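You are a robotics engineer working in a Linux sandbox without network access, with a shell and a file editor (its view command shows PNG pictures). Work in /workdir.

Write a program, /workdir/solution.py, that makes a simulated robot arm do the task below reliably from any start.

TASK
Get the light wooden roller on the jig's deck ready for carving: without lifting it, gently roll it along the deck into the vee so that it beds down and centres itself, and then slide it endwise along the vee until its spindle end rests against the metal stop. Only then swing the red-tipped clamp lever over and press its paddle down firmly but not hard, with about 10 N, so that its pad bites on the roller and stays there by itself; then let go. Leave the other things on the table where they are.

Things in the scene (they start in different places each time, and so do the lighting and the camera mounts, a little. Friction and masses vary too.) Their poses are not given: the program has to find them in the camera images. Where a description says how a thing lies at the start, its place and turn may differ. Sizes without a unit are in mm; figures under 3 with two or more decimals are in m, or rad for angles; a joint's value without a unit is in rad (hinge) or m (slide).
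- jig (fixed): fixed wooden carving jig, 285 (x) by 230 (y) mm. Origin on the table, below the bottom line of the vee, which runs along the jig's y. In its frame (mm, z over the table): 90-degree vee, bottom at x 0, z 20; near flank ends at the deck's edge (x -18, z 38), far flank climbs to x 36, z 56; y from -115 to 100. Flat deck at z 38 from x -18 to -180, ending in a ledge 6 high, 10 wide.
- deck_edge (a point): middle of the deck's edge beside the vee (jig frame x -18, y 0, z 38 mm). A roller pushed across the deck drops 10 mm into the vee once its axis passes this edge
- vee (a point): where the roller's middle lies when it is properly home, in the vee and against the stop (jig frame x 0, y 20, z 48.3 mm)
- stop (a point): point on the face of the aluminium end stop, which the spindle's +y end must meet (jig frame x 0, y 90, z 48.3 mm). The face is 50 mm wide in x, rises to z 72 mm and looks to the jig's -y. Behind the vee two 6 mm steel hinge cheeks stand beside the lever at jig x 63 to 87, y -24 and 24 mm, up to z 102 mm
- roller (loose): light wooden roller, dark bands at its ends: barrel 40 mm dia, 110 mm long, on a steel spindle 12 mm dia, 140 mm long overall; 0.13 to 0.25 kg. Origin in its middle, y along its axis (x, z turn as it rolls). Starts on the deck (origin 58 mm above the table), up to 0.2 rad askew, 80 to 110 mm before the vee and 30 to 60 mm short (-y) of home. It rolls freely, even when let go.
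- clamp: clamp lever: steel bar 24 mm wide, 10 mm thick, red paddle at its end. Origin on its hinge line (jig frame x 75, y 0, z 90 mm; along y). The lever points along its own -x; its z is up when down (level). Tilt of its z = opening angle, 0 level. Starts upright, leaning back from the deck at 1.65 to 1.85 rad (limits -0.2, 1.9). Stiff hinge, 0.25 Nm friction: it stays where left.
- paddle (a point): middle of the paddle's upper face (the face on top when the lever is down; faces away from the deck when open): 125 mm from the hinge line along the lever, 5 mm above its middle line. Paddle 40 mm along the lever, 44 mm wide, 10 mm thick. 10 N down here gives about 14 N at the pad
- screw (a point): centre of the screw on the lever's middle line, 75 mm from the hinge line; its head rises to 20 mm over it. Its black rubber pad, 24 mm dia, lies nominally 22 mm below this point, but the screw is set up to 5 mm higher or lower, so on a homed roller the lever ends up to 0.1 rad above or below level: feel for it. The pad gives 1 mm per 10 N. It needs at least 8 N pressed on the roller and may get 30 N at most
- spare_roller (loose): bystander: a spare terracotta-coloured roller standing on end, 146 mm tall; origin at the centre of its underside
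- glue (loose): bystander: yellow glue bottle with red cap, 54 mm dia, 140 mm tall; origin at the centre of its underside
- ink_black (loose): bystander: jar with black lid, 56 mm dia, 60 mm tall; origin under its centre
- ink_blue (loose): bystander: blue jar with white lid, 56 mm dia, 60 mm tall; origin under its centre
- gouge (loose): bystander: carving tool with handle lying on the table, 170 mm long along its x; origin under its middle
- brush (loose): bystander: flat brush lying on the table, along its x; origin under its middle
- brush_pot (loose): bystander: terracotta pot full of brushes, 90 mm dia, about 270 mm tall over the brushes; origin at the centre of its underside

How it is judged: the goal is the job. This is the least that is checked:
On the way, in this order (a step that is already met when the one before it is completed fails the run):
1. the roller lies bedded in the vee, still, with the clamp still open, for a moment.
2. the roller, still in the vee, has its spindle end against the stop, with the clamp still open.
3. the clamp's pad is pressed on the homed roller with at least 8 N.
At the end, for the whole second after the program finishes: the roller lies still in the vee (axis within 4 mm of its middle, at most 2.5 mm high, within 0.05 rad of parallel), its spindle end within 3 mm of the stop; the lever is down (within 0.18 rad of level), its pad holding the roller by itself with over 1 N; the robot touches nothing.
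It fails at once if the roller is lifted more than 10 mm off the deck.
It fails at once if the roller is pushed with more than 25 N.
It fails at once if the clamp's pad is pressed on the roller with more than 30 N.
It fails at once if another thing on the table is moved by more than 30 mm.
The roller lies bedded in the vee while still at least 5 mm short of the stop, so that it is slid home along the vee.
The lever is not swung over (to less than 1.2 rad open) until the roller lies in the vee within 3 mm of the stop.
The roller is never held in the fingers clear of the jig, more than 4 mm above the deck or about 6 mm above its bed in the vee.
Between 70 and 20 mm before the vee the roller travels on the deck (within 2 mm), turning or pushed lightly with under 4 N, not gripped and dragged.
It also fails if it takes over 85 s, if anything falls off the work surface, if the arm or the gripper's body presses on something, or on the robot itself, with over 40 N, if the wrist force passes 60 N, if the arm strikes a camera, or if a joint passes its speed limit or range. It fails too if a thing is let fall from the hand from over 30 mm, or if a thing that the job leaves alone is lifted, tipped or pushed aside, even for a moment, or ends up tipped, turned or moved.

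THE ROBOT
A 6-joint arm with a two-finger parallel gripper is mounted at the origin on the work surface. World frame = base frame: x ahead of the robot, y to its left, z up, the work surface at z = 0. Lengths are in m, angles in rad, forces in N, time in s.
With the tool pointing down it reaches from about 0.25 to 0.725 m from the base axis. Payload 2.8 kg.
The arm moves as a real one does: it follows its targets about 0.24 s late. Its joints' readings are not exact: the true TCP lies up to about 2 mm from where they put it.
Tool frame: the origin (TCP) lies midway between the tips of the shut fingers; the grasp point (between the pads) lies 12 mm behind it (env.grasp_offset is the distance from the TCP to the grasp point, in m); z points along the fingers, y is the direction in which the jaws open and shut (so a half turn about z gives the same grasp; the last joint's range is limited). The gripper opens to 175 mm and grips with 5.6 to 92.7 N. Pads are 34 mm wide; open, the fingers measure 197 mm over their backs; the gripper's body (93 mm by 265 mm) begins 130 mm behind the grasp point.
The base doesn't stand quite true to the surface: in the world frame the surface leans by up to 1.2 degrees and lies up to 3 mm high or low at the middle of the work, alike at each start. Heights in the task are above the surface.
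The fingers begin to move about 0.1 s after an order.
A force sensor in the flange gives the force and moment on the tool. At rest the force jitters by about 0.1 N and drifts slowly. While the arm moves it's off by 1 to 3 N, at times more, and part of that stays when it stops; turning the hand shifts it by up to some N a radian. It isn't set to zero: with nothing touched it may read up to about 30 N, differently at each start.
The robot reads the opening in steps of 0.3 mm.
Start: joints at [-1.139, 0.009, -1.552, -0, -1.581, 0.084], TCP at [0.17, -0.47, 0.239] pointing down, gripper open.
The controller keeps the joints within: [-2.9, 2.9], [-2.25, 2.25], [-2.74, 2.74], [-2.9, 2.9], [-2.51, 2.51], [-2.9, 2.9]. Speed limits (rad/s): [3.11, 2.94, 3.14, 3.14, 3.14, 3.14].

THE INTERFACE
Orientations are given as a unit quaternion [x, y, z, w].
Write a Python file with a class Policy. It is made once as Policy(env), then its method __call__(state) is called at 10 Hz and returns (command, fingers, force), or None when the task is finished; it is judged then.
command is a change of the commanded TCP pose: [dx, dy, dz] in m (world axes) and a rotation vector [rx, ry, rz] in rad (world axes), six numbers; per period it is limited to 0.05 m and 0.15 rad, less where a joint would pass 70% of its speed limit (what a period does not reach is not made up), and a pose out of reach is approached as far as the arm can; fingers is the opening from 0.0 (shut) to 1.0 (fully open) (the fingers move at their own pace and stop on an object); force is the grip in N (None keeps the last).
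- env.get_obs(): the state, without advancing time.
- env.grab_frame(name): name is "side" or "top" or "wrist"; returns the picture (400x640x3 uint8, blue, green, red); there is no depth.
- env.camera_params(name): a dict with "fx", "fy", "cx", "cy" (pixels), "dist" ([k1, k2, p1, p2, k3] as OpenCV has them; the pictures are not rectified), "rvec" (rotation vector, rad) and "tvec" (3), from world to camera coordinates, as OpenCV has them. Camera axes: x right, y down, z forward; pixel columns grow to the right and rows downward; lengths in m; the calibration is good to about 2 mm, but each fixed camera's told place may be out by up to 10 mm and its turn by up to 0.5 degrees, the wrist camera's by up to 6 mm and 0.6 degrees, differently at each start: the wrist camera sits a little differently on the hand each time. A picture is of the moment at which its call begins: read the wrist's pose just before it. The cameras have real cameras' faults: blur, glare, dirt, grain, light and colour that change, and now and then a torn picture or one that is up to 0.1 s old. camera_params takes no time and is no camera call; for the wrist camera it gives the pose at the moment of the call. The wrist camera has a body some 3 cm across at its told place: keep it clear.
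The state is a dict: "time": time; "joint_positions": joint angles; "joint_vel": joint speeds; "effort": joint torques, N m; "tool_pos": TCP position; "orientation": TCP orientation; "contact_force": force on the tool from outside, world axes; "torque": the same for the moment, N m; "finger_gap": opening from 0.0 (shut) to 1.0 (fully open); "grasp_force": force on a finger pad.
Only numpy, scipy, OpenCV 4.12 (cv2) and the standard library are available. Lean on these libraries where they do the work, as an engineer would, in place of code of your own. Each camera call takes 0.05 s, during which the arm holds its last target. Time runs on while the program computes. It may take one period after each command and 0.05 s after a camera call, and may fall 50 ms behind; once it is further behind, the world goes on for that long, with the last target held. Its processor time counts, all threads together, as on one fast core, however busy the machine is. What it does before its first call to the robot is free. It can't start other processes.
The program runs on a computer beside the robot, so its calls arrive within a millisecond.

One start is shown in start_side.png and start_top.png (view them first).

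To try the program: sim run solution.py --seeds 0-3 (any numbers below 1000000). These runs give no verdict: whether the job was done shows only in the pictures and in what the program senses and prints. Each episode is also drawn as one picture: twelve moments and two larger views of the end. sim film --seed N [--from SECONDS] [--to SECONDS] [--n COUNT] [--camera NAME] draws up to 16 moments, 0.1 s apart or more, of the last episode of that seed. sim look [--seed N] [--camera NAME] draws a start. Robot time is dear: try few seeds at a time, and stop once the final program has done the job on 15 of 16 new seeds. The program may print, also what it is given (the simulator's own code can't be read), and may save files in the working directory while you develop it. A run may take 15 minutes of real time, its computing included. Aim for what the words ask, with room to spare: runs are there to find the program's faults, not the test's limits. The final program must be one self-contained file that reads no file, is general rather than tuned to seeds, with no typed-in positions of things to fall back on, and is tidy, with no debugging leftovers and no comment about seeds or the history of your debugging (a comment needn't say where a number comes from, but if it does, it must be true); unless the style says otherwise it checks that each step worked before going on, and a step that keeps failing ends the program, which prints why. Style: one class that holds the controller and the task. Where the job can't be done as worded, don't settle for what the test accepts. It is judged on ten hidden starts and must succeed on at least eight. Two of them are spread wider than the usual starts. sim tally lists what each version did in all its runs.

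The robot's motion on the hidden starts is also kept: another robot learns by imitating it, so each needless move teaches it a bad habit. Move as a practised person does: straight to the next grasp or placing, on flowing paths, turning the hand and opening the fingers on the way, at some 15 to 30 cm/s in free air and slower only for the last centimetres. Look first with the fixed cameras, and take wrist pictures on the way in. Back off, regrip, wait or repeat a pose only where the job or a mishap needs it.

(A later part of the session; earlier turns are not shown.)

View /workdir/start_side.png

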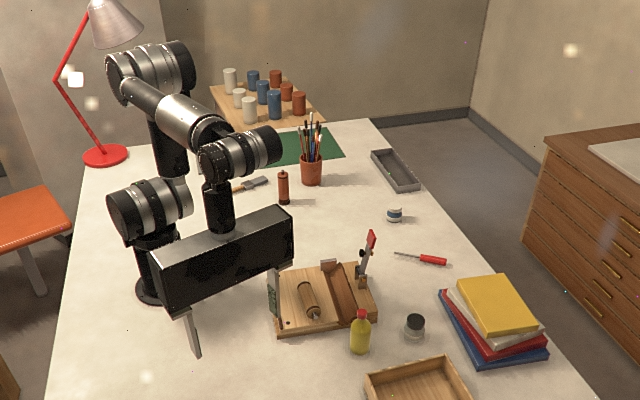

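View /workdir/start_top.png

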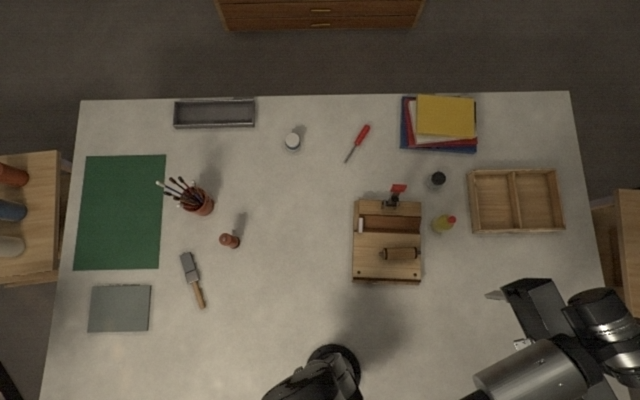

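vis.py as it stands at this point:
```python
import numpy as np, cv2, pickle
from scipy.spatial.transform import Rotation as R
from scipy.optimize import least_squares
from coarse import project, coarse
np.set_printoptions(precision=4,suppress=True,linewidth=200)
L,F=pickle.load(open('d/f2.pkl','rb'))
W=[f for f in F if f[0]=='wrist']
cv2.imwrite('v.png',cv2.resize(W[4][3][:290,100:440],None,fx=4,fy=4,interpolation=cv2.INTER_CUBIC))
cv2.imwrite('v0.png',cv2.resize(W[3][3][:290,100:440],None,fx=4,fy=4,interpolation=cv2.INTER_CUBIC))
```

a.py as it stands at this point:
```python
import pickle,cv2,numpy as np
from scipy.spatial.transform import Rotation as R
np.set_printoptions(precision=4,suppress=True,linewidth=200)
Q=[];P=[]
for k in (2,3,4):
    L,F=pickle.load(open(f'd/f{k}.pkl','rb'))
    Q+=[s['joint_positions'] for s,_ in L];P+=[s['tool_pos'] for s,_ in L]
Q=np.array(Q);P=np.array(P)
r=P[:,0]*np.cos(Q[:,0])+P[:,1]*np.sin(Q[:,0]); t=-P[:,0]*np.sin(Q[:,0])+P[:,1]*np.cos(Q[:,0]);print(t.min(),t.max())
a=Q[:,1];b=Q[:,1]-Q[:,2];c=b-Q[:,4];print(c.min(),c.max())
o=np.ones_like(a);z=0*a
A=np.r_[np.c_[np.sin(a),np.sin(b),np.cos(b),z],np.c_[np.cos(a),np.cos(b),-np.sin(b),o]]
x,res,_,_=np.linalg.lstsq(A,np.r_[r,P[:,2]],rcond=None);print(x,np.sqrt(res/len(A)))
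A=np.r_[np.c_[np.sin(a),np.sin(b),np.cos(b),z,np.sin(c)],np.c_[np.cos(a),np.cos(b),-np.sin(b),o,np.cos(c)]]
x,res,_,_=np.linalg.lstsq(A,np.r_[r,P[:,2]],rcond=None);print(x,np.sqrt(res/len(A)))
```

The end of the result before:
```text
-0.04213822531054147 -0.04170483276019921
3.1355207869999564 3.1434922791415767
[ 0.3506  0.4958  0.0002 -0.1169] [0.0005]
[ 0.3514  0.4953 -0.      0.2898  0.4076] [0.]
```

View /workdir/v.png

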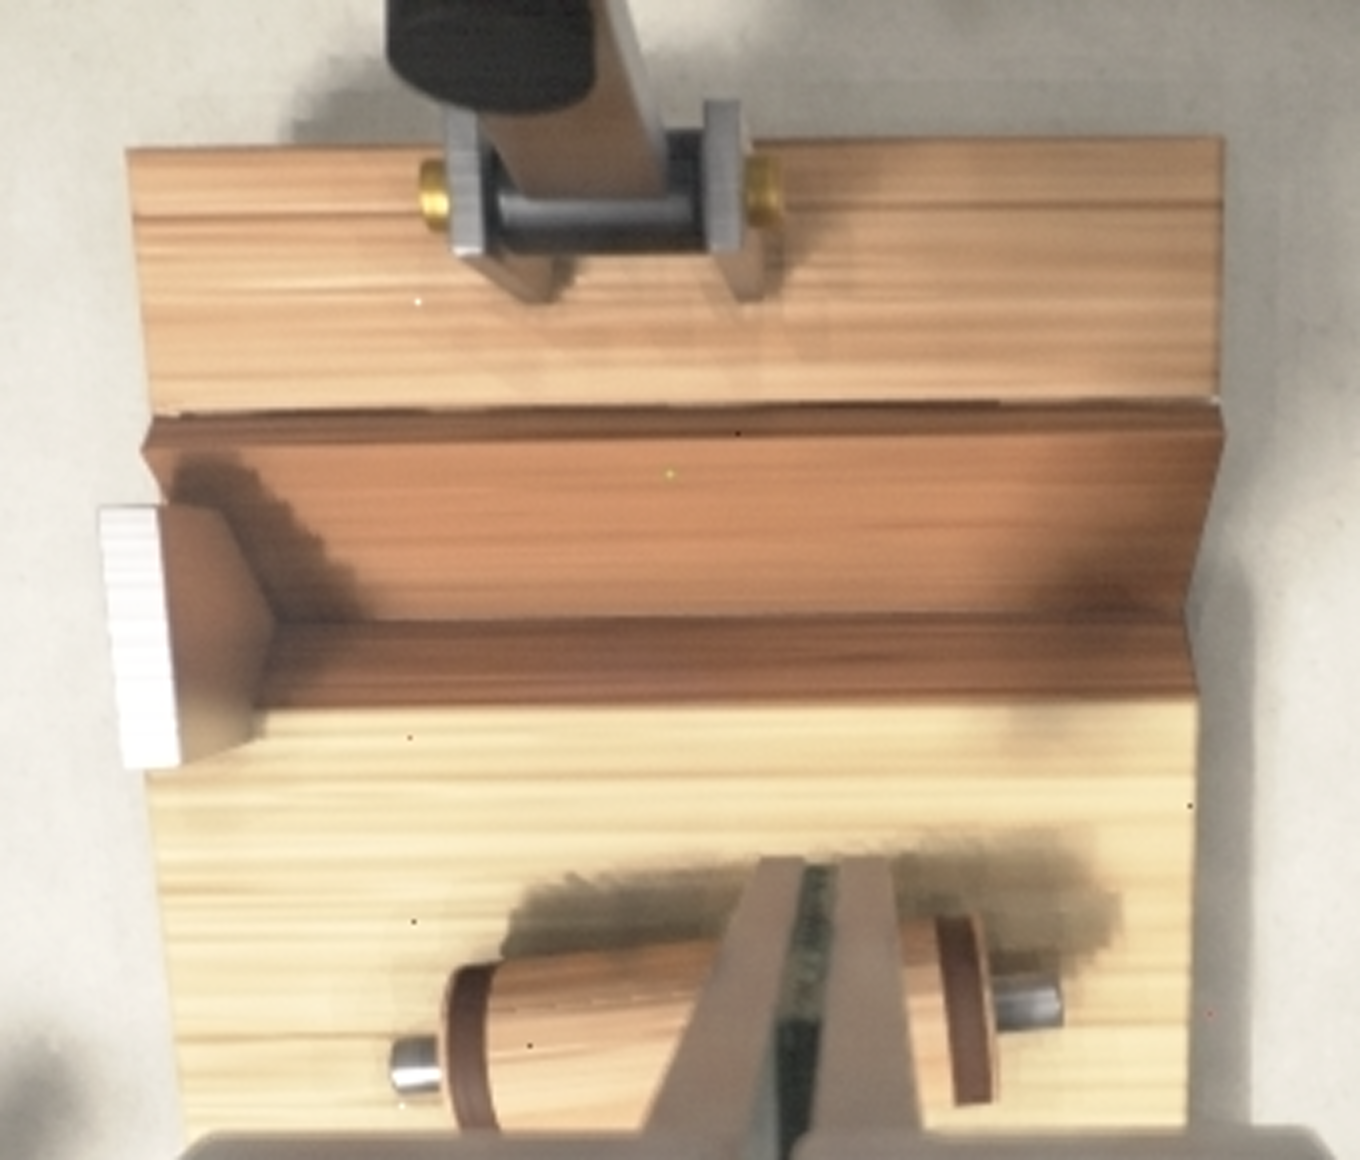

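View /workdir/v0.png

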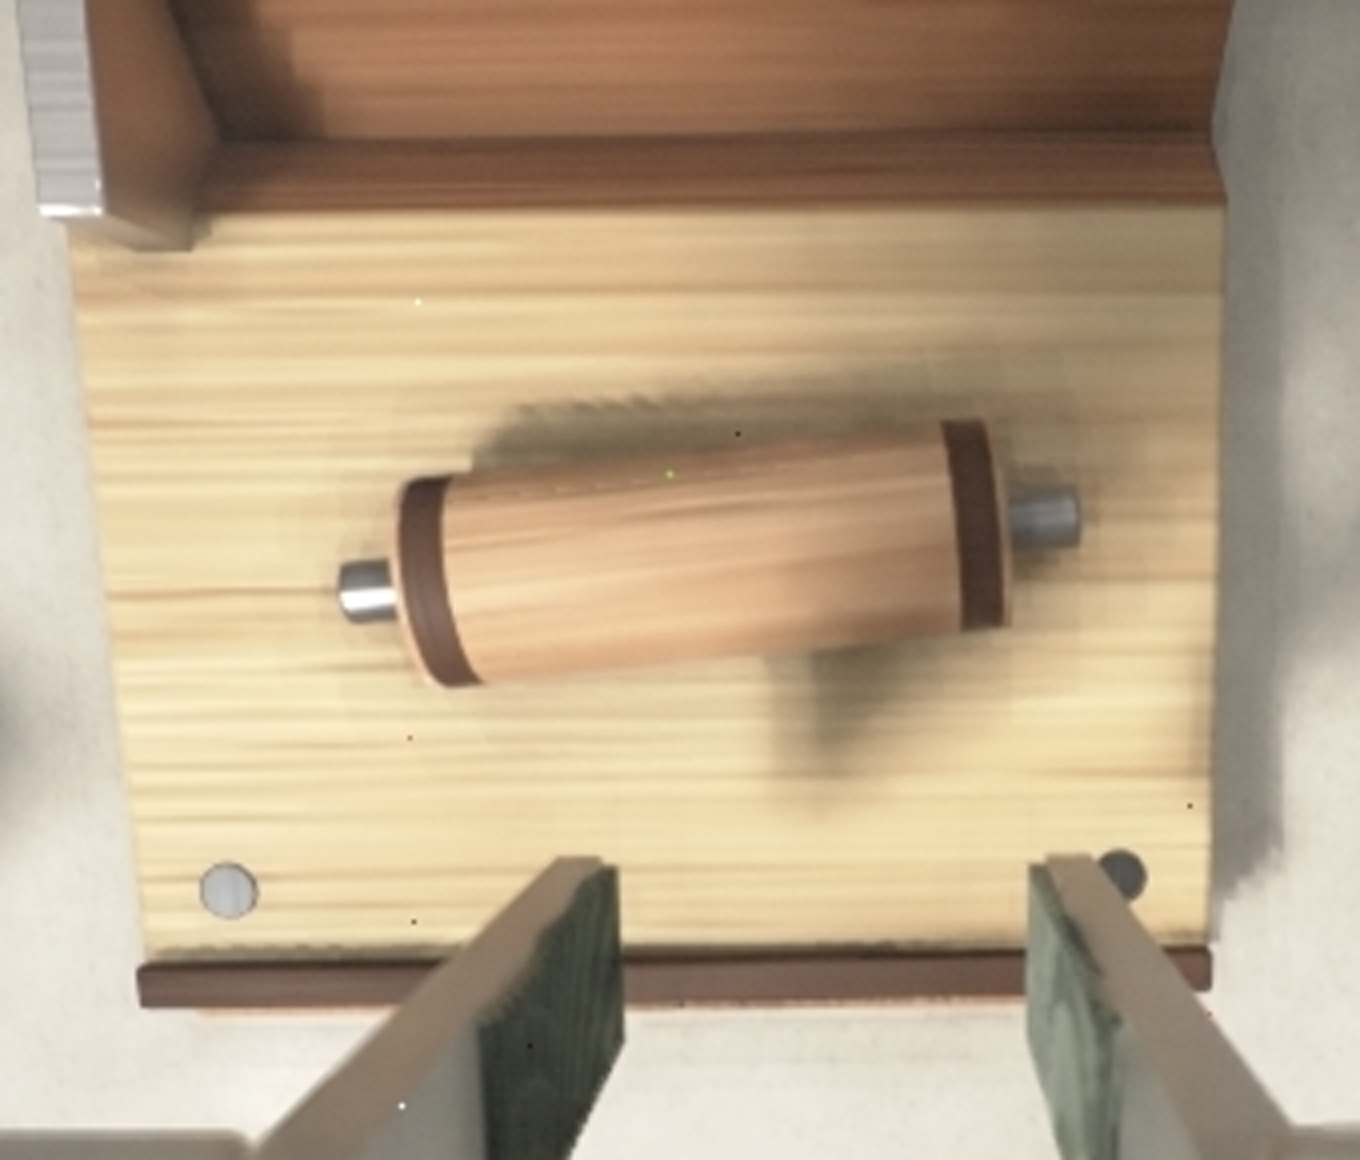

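```bash
cd /workdir; cat > solution.py <<'E'
"""Roll a wooden roller into a jig's vee, slide it against the stop and clamp it.

The top camera finds the jig roughly. The wrist camera, calibrated on the fingers, refines
the jig's pose on the way in and watches the roller. The stop and the clamp are met by feel.
Poses are 4x4 matrices; points are in the jig's frame and in metres unless said otherwise.
"""
from collections import deque
from types import SimpleNamespace

import cv2
import numpy as np
from scipy.interpolate import BSpline
from scipy.optimize import least_squares
from scipy.spatial.transform import Rotation

MM = 1e-3

# Jig, roller and clamp.
DECK_Z, EDGE_X = 38 * MM, -18 * MM
BED_Z, HOME_Y = 48.3 * MM, 20 * MM
RADIUS, HALF_LENGTH = 20 * MM, 70 * MM
BAND_IN, BAND_OUT = 45 * MM, 53 * MM
HINGE = np.array([75, 0, 90]) * MM
PADDLE_ARM, PADDLE_FACE = 125 * MM, 5 * MM

# Fingers.
FULL_GAP, FINGER_HALF_WIDTH, FINGER_THICKNESS = 175 * MM, 17 * MM, 11 * MM
BODY_ROW = 272          # the gripper hides the wrist picture below this row

# Edges as (one end, other end, direction in which the cue rises, cue), in mm.
# A cue weights the logarithms of blue, green and red.
LIGHT, WARM = (0, 1, 0), (-1.5, 0, 1.5)
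JIG_EDGES = [
    ((-175, -115, 38), (-22, -115, 38), (0, 1, 0), WARM),       # sides of the deck
    ((-175, 115, 38), (-45, 115, 38), (0, -1, 0), WARM),
    ((-18, -110, 38), (-18, 75, 38), (-1, 0, 0), LIGHT),        # deck's edge at the vee
    ((-190, -110, 44), (-190, 110, 44), (-1, 0, 0), LIGHT),     # back of the ledge
    ((48, -115, 50), (90, -115, 50), (0, 1, 0), WARM),          # block behind the vee
    ((48, 115, 50), (90, 115, 50), (0, -1, 0), WARM),
    ((95, -110, 50), (95, -50, 50), (-1, 0, 0), WARM),
    ((95, 70, 50), (95, 110, 50), (-1, 0, 0), WARM),
]
FINGER_EDGES = [edge for s in (-1, 1) for edge in (             # tool frame, fully open
    ((-13, s * 87.5, 0), (13, s * 87.5, 0), (0, -s, 0), LIGHT),
    ((-15.5, s * 87.5, -3), (-15.5, s * 87.5, -30), (-1, 0, 0), LIGHT),
    ((17, s * 98.5, -3), (17, s * 98.5, -45), (1, 0, 0), LIGHT),
)]


class Policy:
    def __init__(self, env):
        self.env = env
        self.jig_edges = self.sample_edges(JIG_EDGES, 5)
        self.finger_edges = self.sample_edges(FINGER_EDGES, 2)
        self.mount_error = np.eye(4)
    #INIT

    # ---------------------------------------------------------------- geometry

    @staticmethod
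    def pose(position=(0, 0, 0), rotvec=(0, 0, 0)):
        matrix = np.eye(4)
        matrix[:3, :3] = cv2.Rodrigues(np.array(rotvec, float))[0]
        matrix[:3, 3] = position
        return matrix

    @staticmethod
    def apply(pose, points):
        return np.asarray(points) @ pose[:3, :3].T + pose[:3, 3]

    def tool_pose(self, state):
        return self.pose(state["tool_pos"], Rotation.from_quat(state["orientation"]).as_rotvec())

    # ------------------------------------------------------------------ vision

    def look(self, name):
        """An undistorted picture, as log intensities, with its camera and what is hidden in it."""
        state, params = self.env.get_obs(), self.env.camera_params(name)
        picture = self.env.grab_frame(name)
        lens = np.array([[params["fx"], 0, params["cx"]], [0, params["fy"], params["cy"]], [0, 0, 1]])
        picture = cv2.undistort(picture, lens, np.asarray(params["dist"]))
        view = SimpleNamespace(
            image=np.log(cv2.GaussianBlur(picture.astype(np.float32), (0, 0), 0.8) + 8),
            lens=lens, camera=self.pose(params["tvec"], params["rvec"]), tool=self.tool_pose(state),
            clear=np.zeros(picture.shape[:2], np.uint8))
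        view.clear[5:-5, 5:-5] = 1
        if name == "wrist":
            view.camera = view.camera @ view.tool @ self.mount_error @ np.linalg.inv(view.tool)
            view.clear[BODY_ROW:] = 0
        view.gap = state["finger_gap"] * FULL_GAP
        return view

    def hide_fingers(self, view):
        for side in (-1, 1):
            box = [(x, side * (view.gap / 2 + y), z)
                   for x in (-20 * MM, 20 * MM) for y in (-3 * MM, 15 * MM) for z in (3 * MM, -130 * MM)]
            outline = cv2.convexHull(self.project(view, view.tool, box).astype(np.int32))
            cv2.fillConvexPoly(view.clear, outline, 0)

    def project(self, view, pose, points):
        rays = self.apply(view.camera @ pose, points) @ view.lens.T
        return rays[..., :2] / rays[..., 2:]

    @staticmethod
    def sample(image, pixels):
        """Image values at an (n, m, 2) array of pixel positions."""
        return cv2.remap(image, pixels.astype(np.float32), None, cv2.INTER_LINEAR,
                         borderMode=cv2.BORDER_REPLICATE)

    @staticmethod
    def sample_edges(edges, spacing):
        """Rows of (point, tangent, rising direction, cue) along straight edges."""
        rows = []
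        for start, end, rising, cue in edges:
            along = np.subtract(end, start)
            length = np.linalg.norm(along)
            rows += [(point * MM, along / length, rising, cue)
                     for point in np.linspace(start, end, int(length / spacing) + 1)]
        return np.array(rows, float)

    def fit_edges(self, view, edges, place, spread, reaches):
        """Fit the parameters of the pose place(parameters) so that the edges lie on the picture's.

        spread is the prior uncertainty of each parameter, reaches the search distances in pixels.
        Returns the pose and the share of the visible edge points that agree with it.
        """
        points, tangents, rising, cues = edges.transpose(1, 0, 2)
        scaled = np.zeros(len(spread))
        for reach in reaches:
            pose = place(scaled * spread)
            pixels = self.project(view, pose, points)
            normals = (self.project(view, pose, points + MM * tangents) - pixels)[:, ::-1] * (1, -1)
            towards = self.project(view, pose, points + MM * rising) - pixels
            normals *= np.copysign(1 / np.linalg.norm(normals, axis=1), (normals * towards).sum(1))[:, None]
            steps = np.arange(-reach - 1, reach + 1.1, 0.25)
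            lines = pixels[:, None] + steps[:, None] * normals[:, None]
            profiles = np.einsum("nsc,nc->ns", self.sample(view.image, lines), cues)
            clear = self.sample(view.clear, lines) > 0
            slopes = (profiles[:, 8:] - profiles[:, :-8]) * (clear[:, 8:] & clear[:, :-8])
            visible = clear[:, len(steps) // 2]
            seen = visible & (slopes.max(1) > 0.05)
            if seen.sum() < 12:
                return pose, 0.0
            normals, model = normals[seen], points[seen]
            found = pixels[seen] + steps[4 + slopes[seen].argmax(1), None] * normals

            def misses(p):
                return ((self.project(view, place(p * spread), model) - found) * normals).sum(1)

            scaled = least_squares(lambda p: np.r_[misses(p), p], scaled, loss="soft_l1",
                                   f_scale=max(0.5, reach / 10), max_nfev=12, ftol=1e-3).x
        self.dbg = (found, misses(scaled), np.flatnonzero(seen))
        return place(scaled * spread), (np.abs(misses(scaled)) < 1.2).sum() / visible.sum()

    def calibrate_wrist(self):
        """Find how the wrist camera really sits on the hand from its picture of the open fingers."""
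        view = self.look("wrist")
        lens_place = np.linalg.inv(view.camera @ view.tool)
        spread = np.array([4 * MM] * 3 + [0.006] * 3)

        def place(p):
            return view.tool @ lens_place @ self.pose(p[:3], p[3:]) @ np.linalg.inv(lens_place)

        pose, share = self.fit_edges(view, self.finger_edges, place, spread, (18, 8, 3))
        self.q = share
        if share > 0.6:
            self.mount_error = np.linalg.inv(view.tool) @ pose
        return share > 0.6

    def find_jig(self):
        """Rough pose of the jig from the top camera: a wooden slab with a dark red stripe."""
        view = self.look("top")
        cell, half = 6 * MM, 36
        xs, ys = np.arange(0.05, 0.95, cell), np.arange(-0.6, 0.6, cell)
        grid = np.stack(np.broadcast_arrays(xs[:, None], ys, DECK_Z), -1)
        plan = self.sample(view.image, self.project(view, np.eye(4), grid))
        blue, green, red = cv2.split(plan - np.median(plan[::3, ::3], axis=(0, 1)))
        wood = np.clip((red - blue) / 0.3, 0, 1)
        features = cv2.merge([wood, wood * np.clip((red - green) / 0.4, 0, 1), wood * np.clip(-green, 0, 1)])
        offsets = grid[:2 * half + 1, :2 * half + 1] - grid[half, half]
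        middle = np.array([-47.5 * MM, 0, 0])
        best, jig = 0.6, None
        for yaw in np.arange(-0.8, 0.81, 0.08):
            turn = self.pose(rotvec=(0, 0, yaw))[:3, :3]
            x, y, _ = np.moveaxis(offsets @ turn + middle, -1, 0) / MM
            slab = (x > -190) & (x < 95) & (abs(y) < 115)
            vee = (x > -18) & (x < 40) & (y > -115) & (y < 95)
            template = np.dstack([slab, 0.25 * slab + 0.6 * vee, 0.3 * slab + 0.6 * vee]).astype(np.float32)
            _, score, _, (j, i) = cv2.minMaxLoc(cv2.matchTemplate(features, template, cv2.TM_CCOEFF_NORMED))
            if score > best:
                best, jig = score, self.pose((xs[i + half], ys[j + half], 0) - turn @ middle, (0, 0, yaw))
        return jig

    def fit_jig(self, view, guess, reaches):
        """The jig's pose in a wrist picture, or None."""
        flat = self.pose(guess[:3, 3], (0, 0, np.arctan2(guess[1, 0], guess[0, 0])))
        spread = np.array([20 * MM, 20 * MM, 10 * MM, 0.006, 0.006, 0.06])
        pose, share = self.fit_edges(view, self.jig_edges,
                                     lambda p: flat @ self.pose(p[:3], p[3:]), spread, reaches)
        self.q = share
        return pose if share > 0.6 else None

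    def fit_roller(self, view, jig, height, x_range):
        """The roller's (x, y, skew) on the jig, found by its two dark bands, or None."""
        cell, half_x, half_y = 2 * MM, 18, 34
        xs = np.arange(x_range[0] - half_x * cell, x_range[1] + half_x * cell, cell)
        ys = np.arange(-85 * MM - half_y * cell, 30 * MM + half_y * cell, cell)
        grid = np.stack(np.broadcast_arrays(xs[:, None], ys, height + 0.75 * RADIUS), -1)
        pixels = self.project(view, jig, grid)
        plan, clear = self.sample(view.image, pixels)[..., 1], self.sample(view.clear, pixels)
        ridges = cv2.morphologyEx(plan, cv2.MORPH_BLACKHAT, np.ones((1, 9))) * clear
        ridges = np.minimum(ridges, 0.6).astype(np.float32)
        offsets = grid[:2 * half_x + 1, :2 * half_y + 1] - grid[half_x, half_y]
        best, guess = 0.35, None
        for skew in np.arange(-0.36, 0.37, 0.06):
            x, y, _ = np.abs(np.moveaxis(offsets @ self.pose(rotvec=(0, 0, skew))[:3, :3], -1, 0))
            bands = ((x < RADIUS) & (y > BAND_IN) & (y < BAND_OUT)).astype(np.float32)
            _, score, _, (j, i) = cv2.minMaxLoc(cv2.matchTemplate(ridges, bands, cv2.TM_CCOEFF_NORMED))
            if score > best:
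                best, guess = score, np.array([xs[i + half_x], ys[j + half_y], skew])
        self.best = best
        if guess is None:
            return None

        def place(p):
            x, y, skew = guess + p
            return jig @ self.pose((x, y, height), (0, 0, skew))

        eye = np.linalg.inv(view.camera @ place(0))[:3, 3]
        pose, share = self.fit_edges(view, self.roller_edges(eye), place, np.array([5 * MM, 5 * MM, 0.1]), (5, 3))
        local = np.linalg.inv(jig) @ pose
        self.q = share
        return np.array([*local[:2, 3], np.arctan2(local[1, 0], local[0, 0])]) if share > 0.55 else None

    @staticmethod
    def roller_edges(eye):
        """Edge rows of the roller's bands as seen from a point in the roller's frame."""
        facing = np.arctan2(eye[0], eye[2])
        rim = np.arccos(RADIUS / np.hypot(eye[0], eye[2]))
        rows = []
        for side in (-1, 1):
            for a in facing + np.linspace(-1, 1, 9):
                x, z = np.sin(a), np.cos(a)
                rows.append(((RADIUS * x, side * BAND_IN, RADIUS * z), (z, 0, -x), (0, -side, 0), LIGHT))
            for a in (facing - rim, facing + rim):
                x, z = np.sin(a), np.cos(a)
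                rows += [((RADIUS * x, side * y, RADIUS * z), (0, 1, 0), (x, 0, z), LIGHT)
                         for y in np.linspace(BAND_IN + 2 * MM, BAND_OUT - 2 * MM, 4)]
        return np.array(rows, float)
E
cat > vis.py <<'E'
import numpy as np, cv2, pickle, time, sys
from solution import *
np.set_printoptions(precision=2,suppress=True,linewidth=200)
class Env:
    def get_obs(s): return s.f[1]
    def camera_params(s,n): return s.f[2]
    def grab_frame(s,n): return s.f[3]
def draw(v,P):
    im=np.clip(np.exp(v.image)-8,0,255).astype(np.uint8)
    return cv2.resize(im,None,fx=2,fy=2)
def dots(im,P):
    for u,m in zip(*P.dbg[:2]): cv2.circle(im,tuple(int(round(x*2+.5)) for x in u),1,(0,255,0) if abs(m)<1.2 else (0,0,255),-1)
def per(P,E,sp):
    n=np.cumsum([0]+[int(np.linalg.norm(np.subtract(e[1],e[0]))/sp)+1 for e in E]); _,m,i=P.dbg
    return np.array([np.median(m[(i>=a)&(i<b)]) if ((i>=a)&(i<b)).any() else np.nan for a,b in zip(n,n[1:])])
def p6(T): return np.r_[T[:3,3]*1e3,np.degrees(Rotation.from_matrix(T[:3,:3]).as_rotvec())]
if __name__=='__main__':
  rows=[]
  for k in (2,3,4):
    L,F=pickle.load(open(f'd/f{k}.pkl','rb')); e=Env(); P=Policy(e)
    W=[f for f in F if f[0]=='wrist']
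    e.f=F[0]; t=time.time(); J=P.find_jig(); print('coarse',p6(J),time.time()-t)
    e.f=W[0]; P.calibrate_wrist(); print('cal',P.q,p6(P.mount_error),per(P,FINGER_EDGES,2))
    row=[]
    for f in W[1:]:
        e.f=f; t=time.time(); v=P.look('wrist'); P.hide_fingers(v); j=P.fit_jig(v,J,(28,10,3)); t1=time.time(); im=draw(v,P); dots(im,P)
        print(' jig',round(P.q,2),p6(j),per(P,JIG_EDGES,5),round(t1-t,3))
        t=time.time(); r=P.fit_roller(v,j,0.058,(-.135,-.05)); print('      roller',round(P.best,2),round(P.q,2),r is not None and r*1e3,round(time.time()-t,3)); dots(im,P)
        row.append(im[:580,200:900])
    rows.append(np.hstack([row[0],row[2],row[3]]))
  cv2.imwrite('v.png',np.vstack(rows))
E
python3 vis.py
```

View /workdir/v.png

```text
coarse [551.09  39.06   0.     0.     0.   -18.33] 0.13460683822631836
cal 1.0 [-4.94  1.1  -2.97  0.14 -0.41 -0.37] [-0.03  0.19  0.08 -0.04  0.5   0.21]
 jig 0.71 [547.51  45.69 -22.98   2.84  -0.58 -16.8 ] [ 1.07  7.67 -0.54  0.6  -0.63  0.52   nan   nan] 0.028
      roller 0.51 0.26 False 0.021
Traceback (most recent call last):
  File "/workdir/vis.py", line 27, in <module>
    print(' jig',round(P.q,2),p6(j),per(P,JIG_EDGES,5),round(t1-t,3))
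                              ~~^^^
  File "/workdir/vis.py", line 16, in p6
    def p6(T): return np.r_[T[:3,3]*1e3,np.degrees(Rotation.from_matrix(T[:3,:3]).as_rotvec())]
                            ~^^^^^^
TypeError: 'NoneType' object is not subscriptable
```

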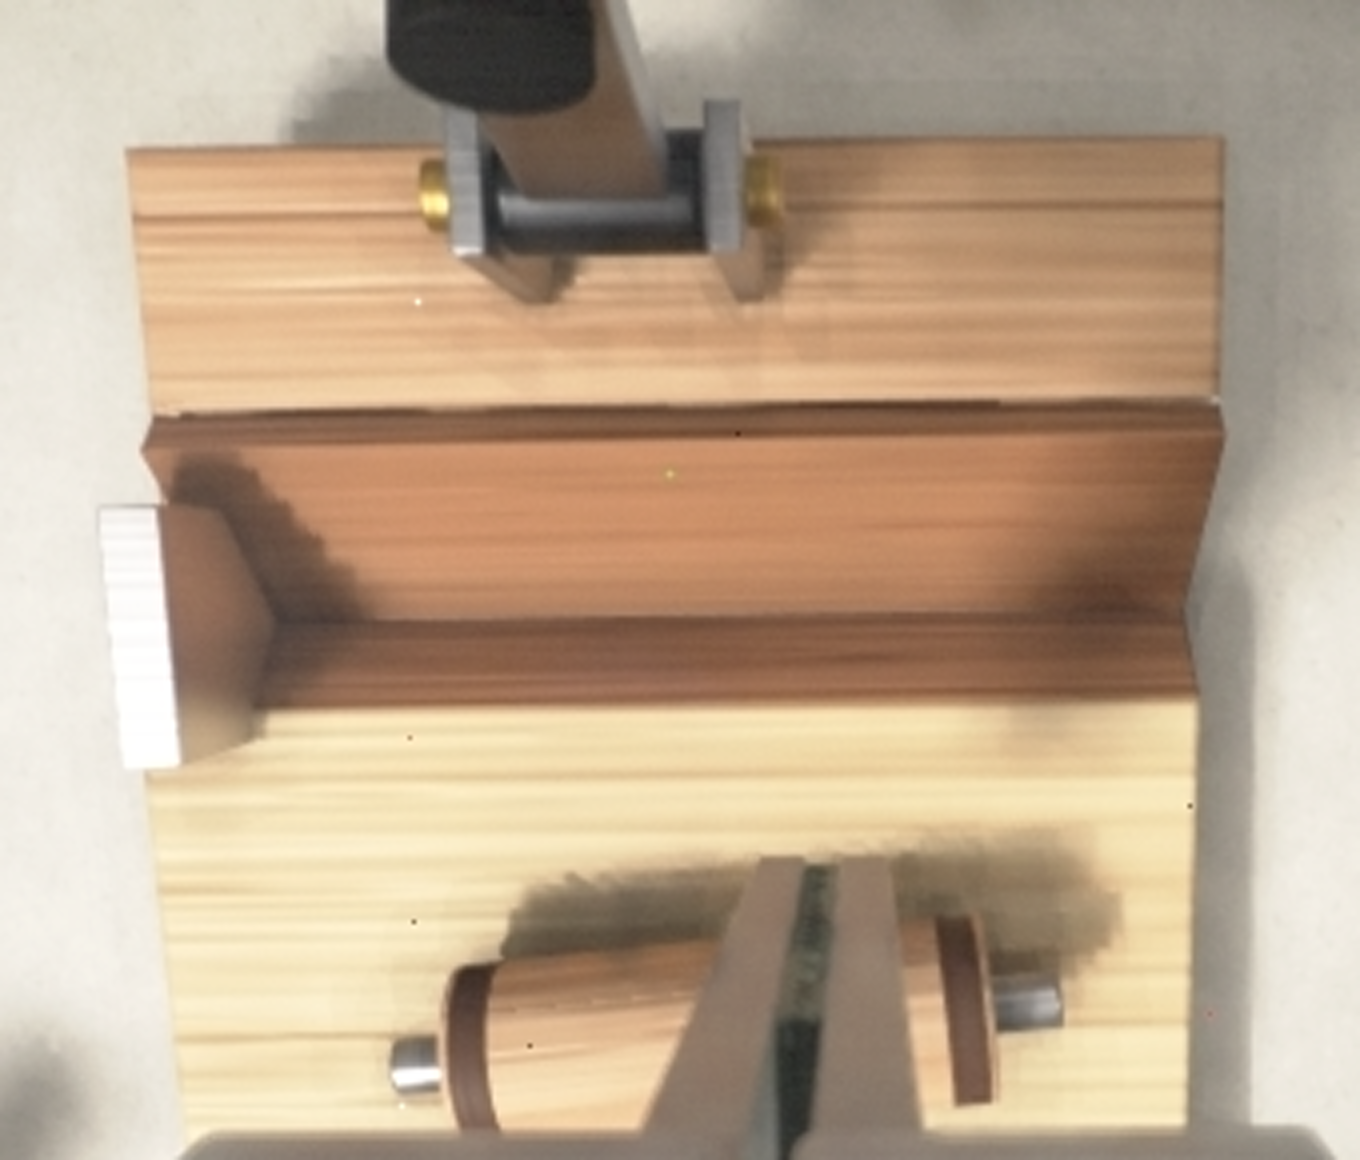

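```bash
cd /workdir; cat > a.py <<'E'
from vis import *
L,F=pickle.load(open('d/f2.pkl','rb')); e=Env(); P=Policy(e)
W=[f for f in F if f[0]=='wrist']
e.f=F[0]; J=P.find_jig(); e.f=W[0]; P.calibrate_wrist()
J=P.pose((.548,.046,0),(0,0,np.radians(-16.8)))
def bp(f,u,v,z):
    e.f=f; V=P.look('wrist'); p=cv2.undistortPoints(np.array([[[(u+.5)/4+99.5,(v+.5)/4-.5]]]),V.lens,f[2]['dist'])[0,0]
    C=np.linalg.inv(V.camera@J); d=C[:3,:3]@[*p,1]; return (C[:3,3]+d*(z/1e3-C[2,3])/d[2])*1e3
for n,u,v,z in [('deck edge R',1226,205,38),('deck L',68,225,38),('deckL near',147,955,38),('deckR near',1211,940,38),('ledge back L',139,1007,44),('ledge back R',1212,990,44),('ledge front L',139,968,44),('stop',100,213,72),('stop',40,215,72),('screw',229,890,39),('screw',1120,873,39)]: print(n,bp(W[3],u,v,z))
for n,u,v,z in [('deck edge R',1198,692,38),('deck L',146,772,38),('back L',127,150,50),('back R',1224,136,50),('blk L',152,415,50),('blk R',1219,400,50),('ridge',142,450,56),('ridge',1225,433,56),('stop',155,507,72),('stop',180,765,72),('veebot',1185,612,20)]: print(n,bp(W[4],u,v,z))
E
python3 a.py
```

```text
deck edge R [ -21.94 -113.39   38.  ]
deck L [-22.41 116.82  38.  ]
deckL near [-173.36  117.06   38.  ]
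deckR near [-172.82 -114.41   38.  ]
ledge back L [-183.22  116.9    44.  ]
ledge back R [-182.17 -113.59   44.  ]
ledge front L [-174.48  115.91   44.  ]
stop [-27.53  92.75  72.  ]
stop [-27.69 103.42  72.  ]
screw [-158.72   97.04   39.  ]
screw [-157.37  -94.21   39.  ]
deck edge R [ -20.15 -112.87   38.  ]
deck L [-34.72 117.31  38.  ]
back L [ 90.68 101.88  50.  ]
back R [  90.31 -112.81   50.  ]
blk L [ 40.25 102.12  50.  ]
blk R [  40.12 -113.07   50.  ]
ridge [ 33.02 101.87  56.  ]
ridge [  33.26 -113.07   56.  ]
stop [21.48 92.48 72.  ]
stop [-28.01  92.71  72.  ]
veebot [  -3.94 -113.35   20.  ]
```

```bash
cd /workdir; python3 - <<'E'
s=open('solution.py').read()
s=s.replace("(-190, -110, 44), (-190, 110, 44)","(-180, -110, 44), (-180, 110, 44)").replace("(-175, -115, 38)","(-165, -115, 38)").replace("(-175, 115, 38)","(-165, 115, 38)")
s=s.replace("(48, 115, 50), (90, 115, 50)","(48, 100, 50), (90, 100, 50)").replace("(95, 70, 50), (95, 110, 50)","(95, 60, 50), (95, 95, 50)")
open('solution.py','w').write(s)
E
python3 vis.py
```

View /workdir/v.png

```text
coarse [551.09  39.06   0.     0.     0.   -18.33] 0.0977177619934082
cal 1.0 [-4.94  1.1  -2.97  0.14 -0.41 -0.37] [-0.03  0.19  0.08 -0.04  0.5   0.21]
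 jig 0.95 [546.67  48.86   6.74   0.18  -2.36 -16.63] [ 0.6   0.57 -0.45  0.35 -1.47  0.87   nan   nan] 0.026
      roller 0.82 1.0 [-84.26 -12.7   88.76] 0.015
 jig 0.96 [545.21  48.46   1.45   1.92  -0.28 -16.95] [ 0.45  0.18 -0.18  0.54   nan   nan   nan   nan] 0.021
      roller 0.85 0.94 [-85.28 -10.9   95.3 ] 0.014
 jig 0.95 [544.86  48.22   0.64   1.46  -0.01 -16.92] [ 0.44  0.2  -0.19  0.67   nan   nan   nan   nan] 0.02
      roller 0.8 0.79 [-85.39 -11.62  93.93] 0.015
 jig 0.97 [544.22  49.1    0.67   0.87   0.83 -16.64] [ 0.51  0.07  0.3    nan -0.18  0.43 -0.66 -0.17] 0.027
      roller 0.74 0.35 False 0.018
coarse [564.14 161.29   0.     0.     0.    13.75] 0.10196423530578613
cal 0.775 [-10.35  -3.88  -2.24   0.26   0.16   0.19] [-0.03  4.37  0.84 -0.05   nan  0.19]
 jig 0.97 [571.68 154.11   1.69   0.39  -0.3   16.02] [ 0.36  0.14 -0.24  0.26 -0.58  3.22   nan   nan] 0.022
      roller 0.83 0.94 [-100.75  -27.26  -38.75] 0.018
 jig 1.0 [572.07 154.02   0.23   1.12   0.3   15.84] [ 0.28  0.2  -0.16  0.25   nan   nan   nan   nan] 0.022
      roller 0.8 0.88 [-101.02  -26.37  -40.55] 0.02
 jig 0.98 [572.38 154.37  -1.21   0.93   0.8   15.79] [ 0.12  0.13 -0.18  0.27   nan   nan   nan   nan] 0.022
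      roller 0.77 0.76 [-101.24  -26.73  -33.69] 0.02
 jig 0.89 [571.34 153.44  -0.02   0.88   1.43  15.99] [ 0.67  0.03  0.46   nan -0.    1.22 -0.89 -0.87] 0.02
      roller 0.61 0.65 [-91.63 -26.63  45.22] 0.019
coarse [528.14 -35.29   0.     0.     0.   -13.75] 0.10861611366271973
cal 1.0 [-5.69  1.57  0.54 -0.07 -0.27  0.27] [ 0.04  0.01 -0.03 -0.    0.49  0.23]
 jig 0.98 [515.64 -34.55   6.19  -0.4   -2.47 -13.84] [ 0.49  0.27 -0.2   0.19 -0.86  0.76   nan   nan] 0.018
      roller 0.82 0.91 [ -90.45  -18.25 -169.86] 0.014
 jig 0.97 [514.25 -34.26   1.25   0.92  -0.22 -13.98] [ 0.2   0.22 -0.18  0.79 -0.83  2.24   nan   nan] 0.017
      roller 0.82 0.97 [ -91.94  -17.01 -177.65] 0.015
 jig 0.98 [514.3  -34.27   1.24   0.24  -0.06 -14.09] [ 0.23  0.23 -0.02  0.23   nan   nan   nan   nan] 0.019
      roller 0.77 0.91 [ -92.04  -17.98 -176.61] 0.015
 jig 0.99 [513.61 -33.46  -0.47   1.31   0.1  -13.87] [ 0.29  0.24  0.39   nan  0.15  0.76 -0.53 -1.01] 0.016
      roller 0.62 0.0 False 0.01
```

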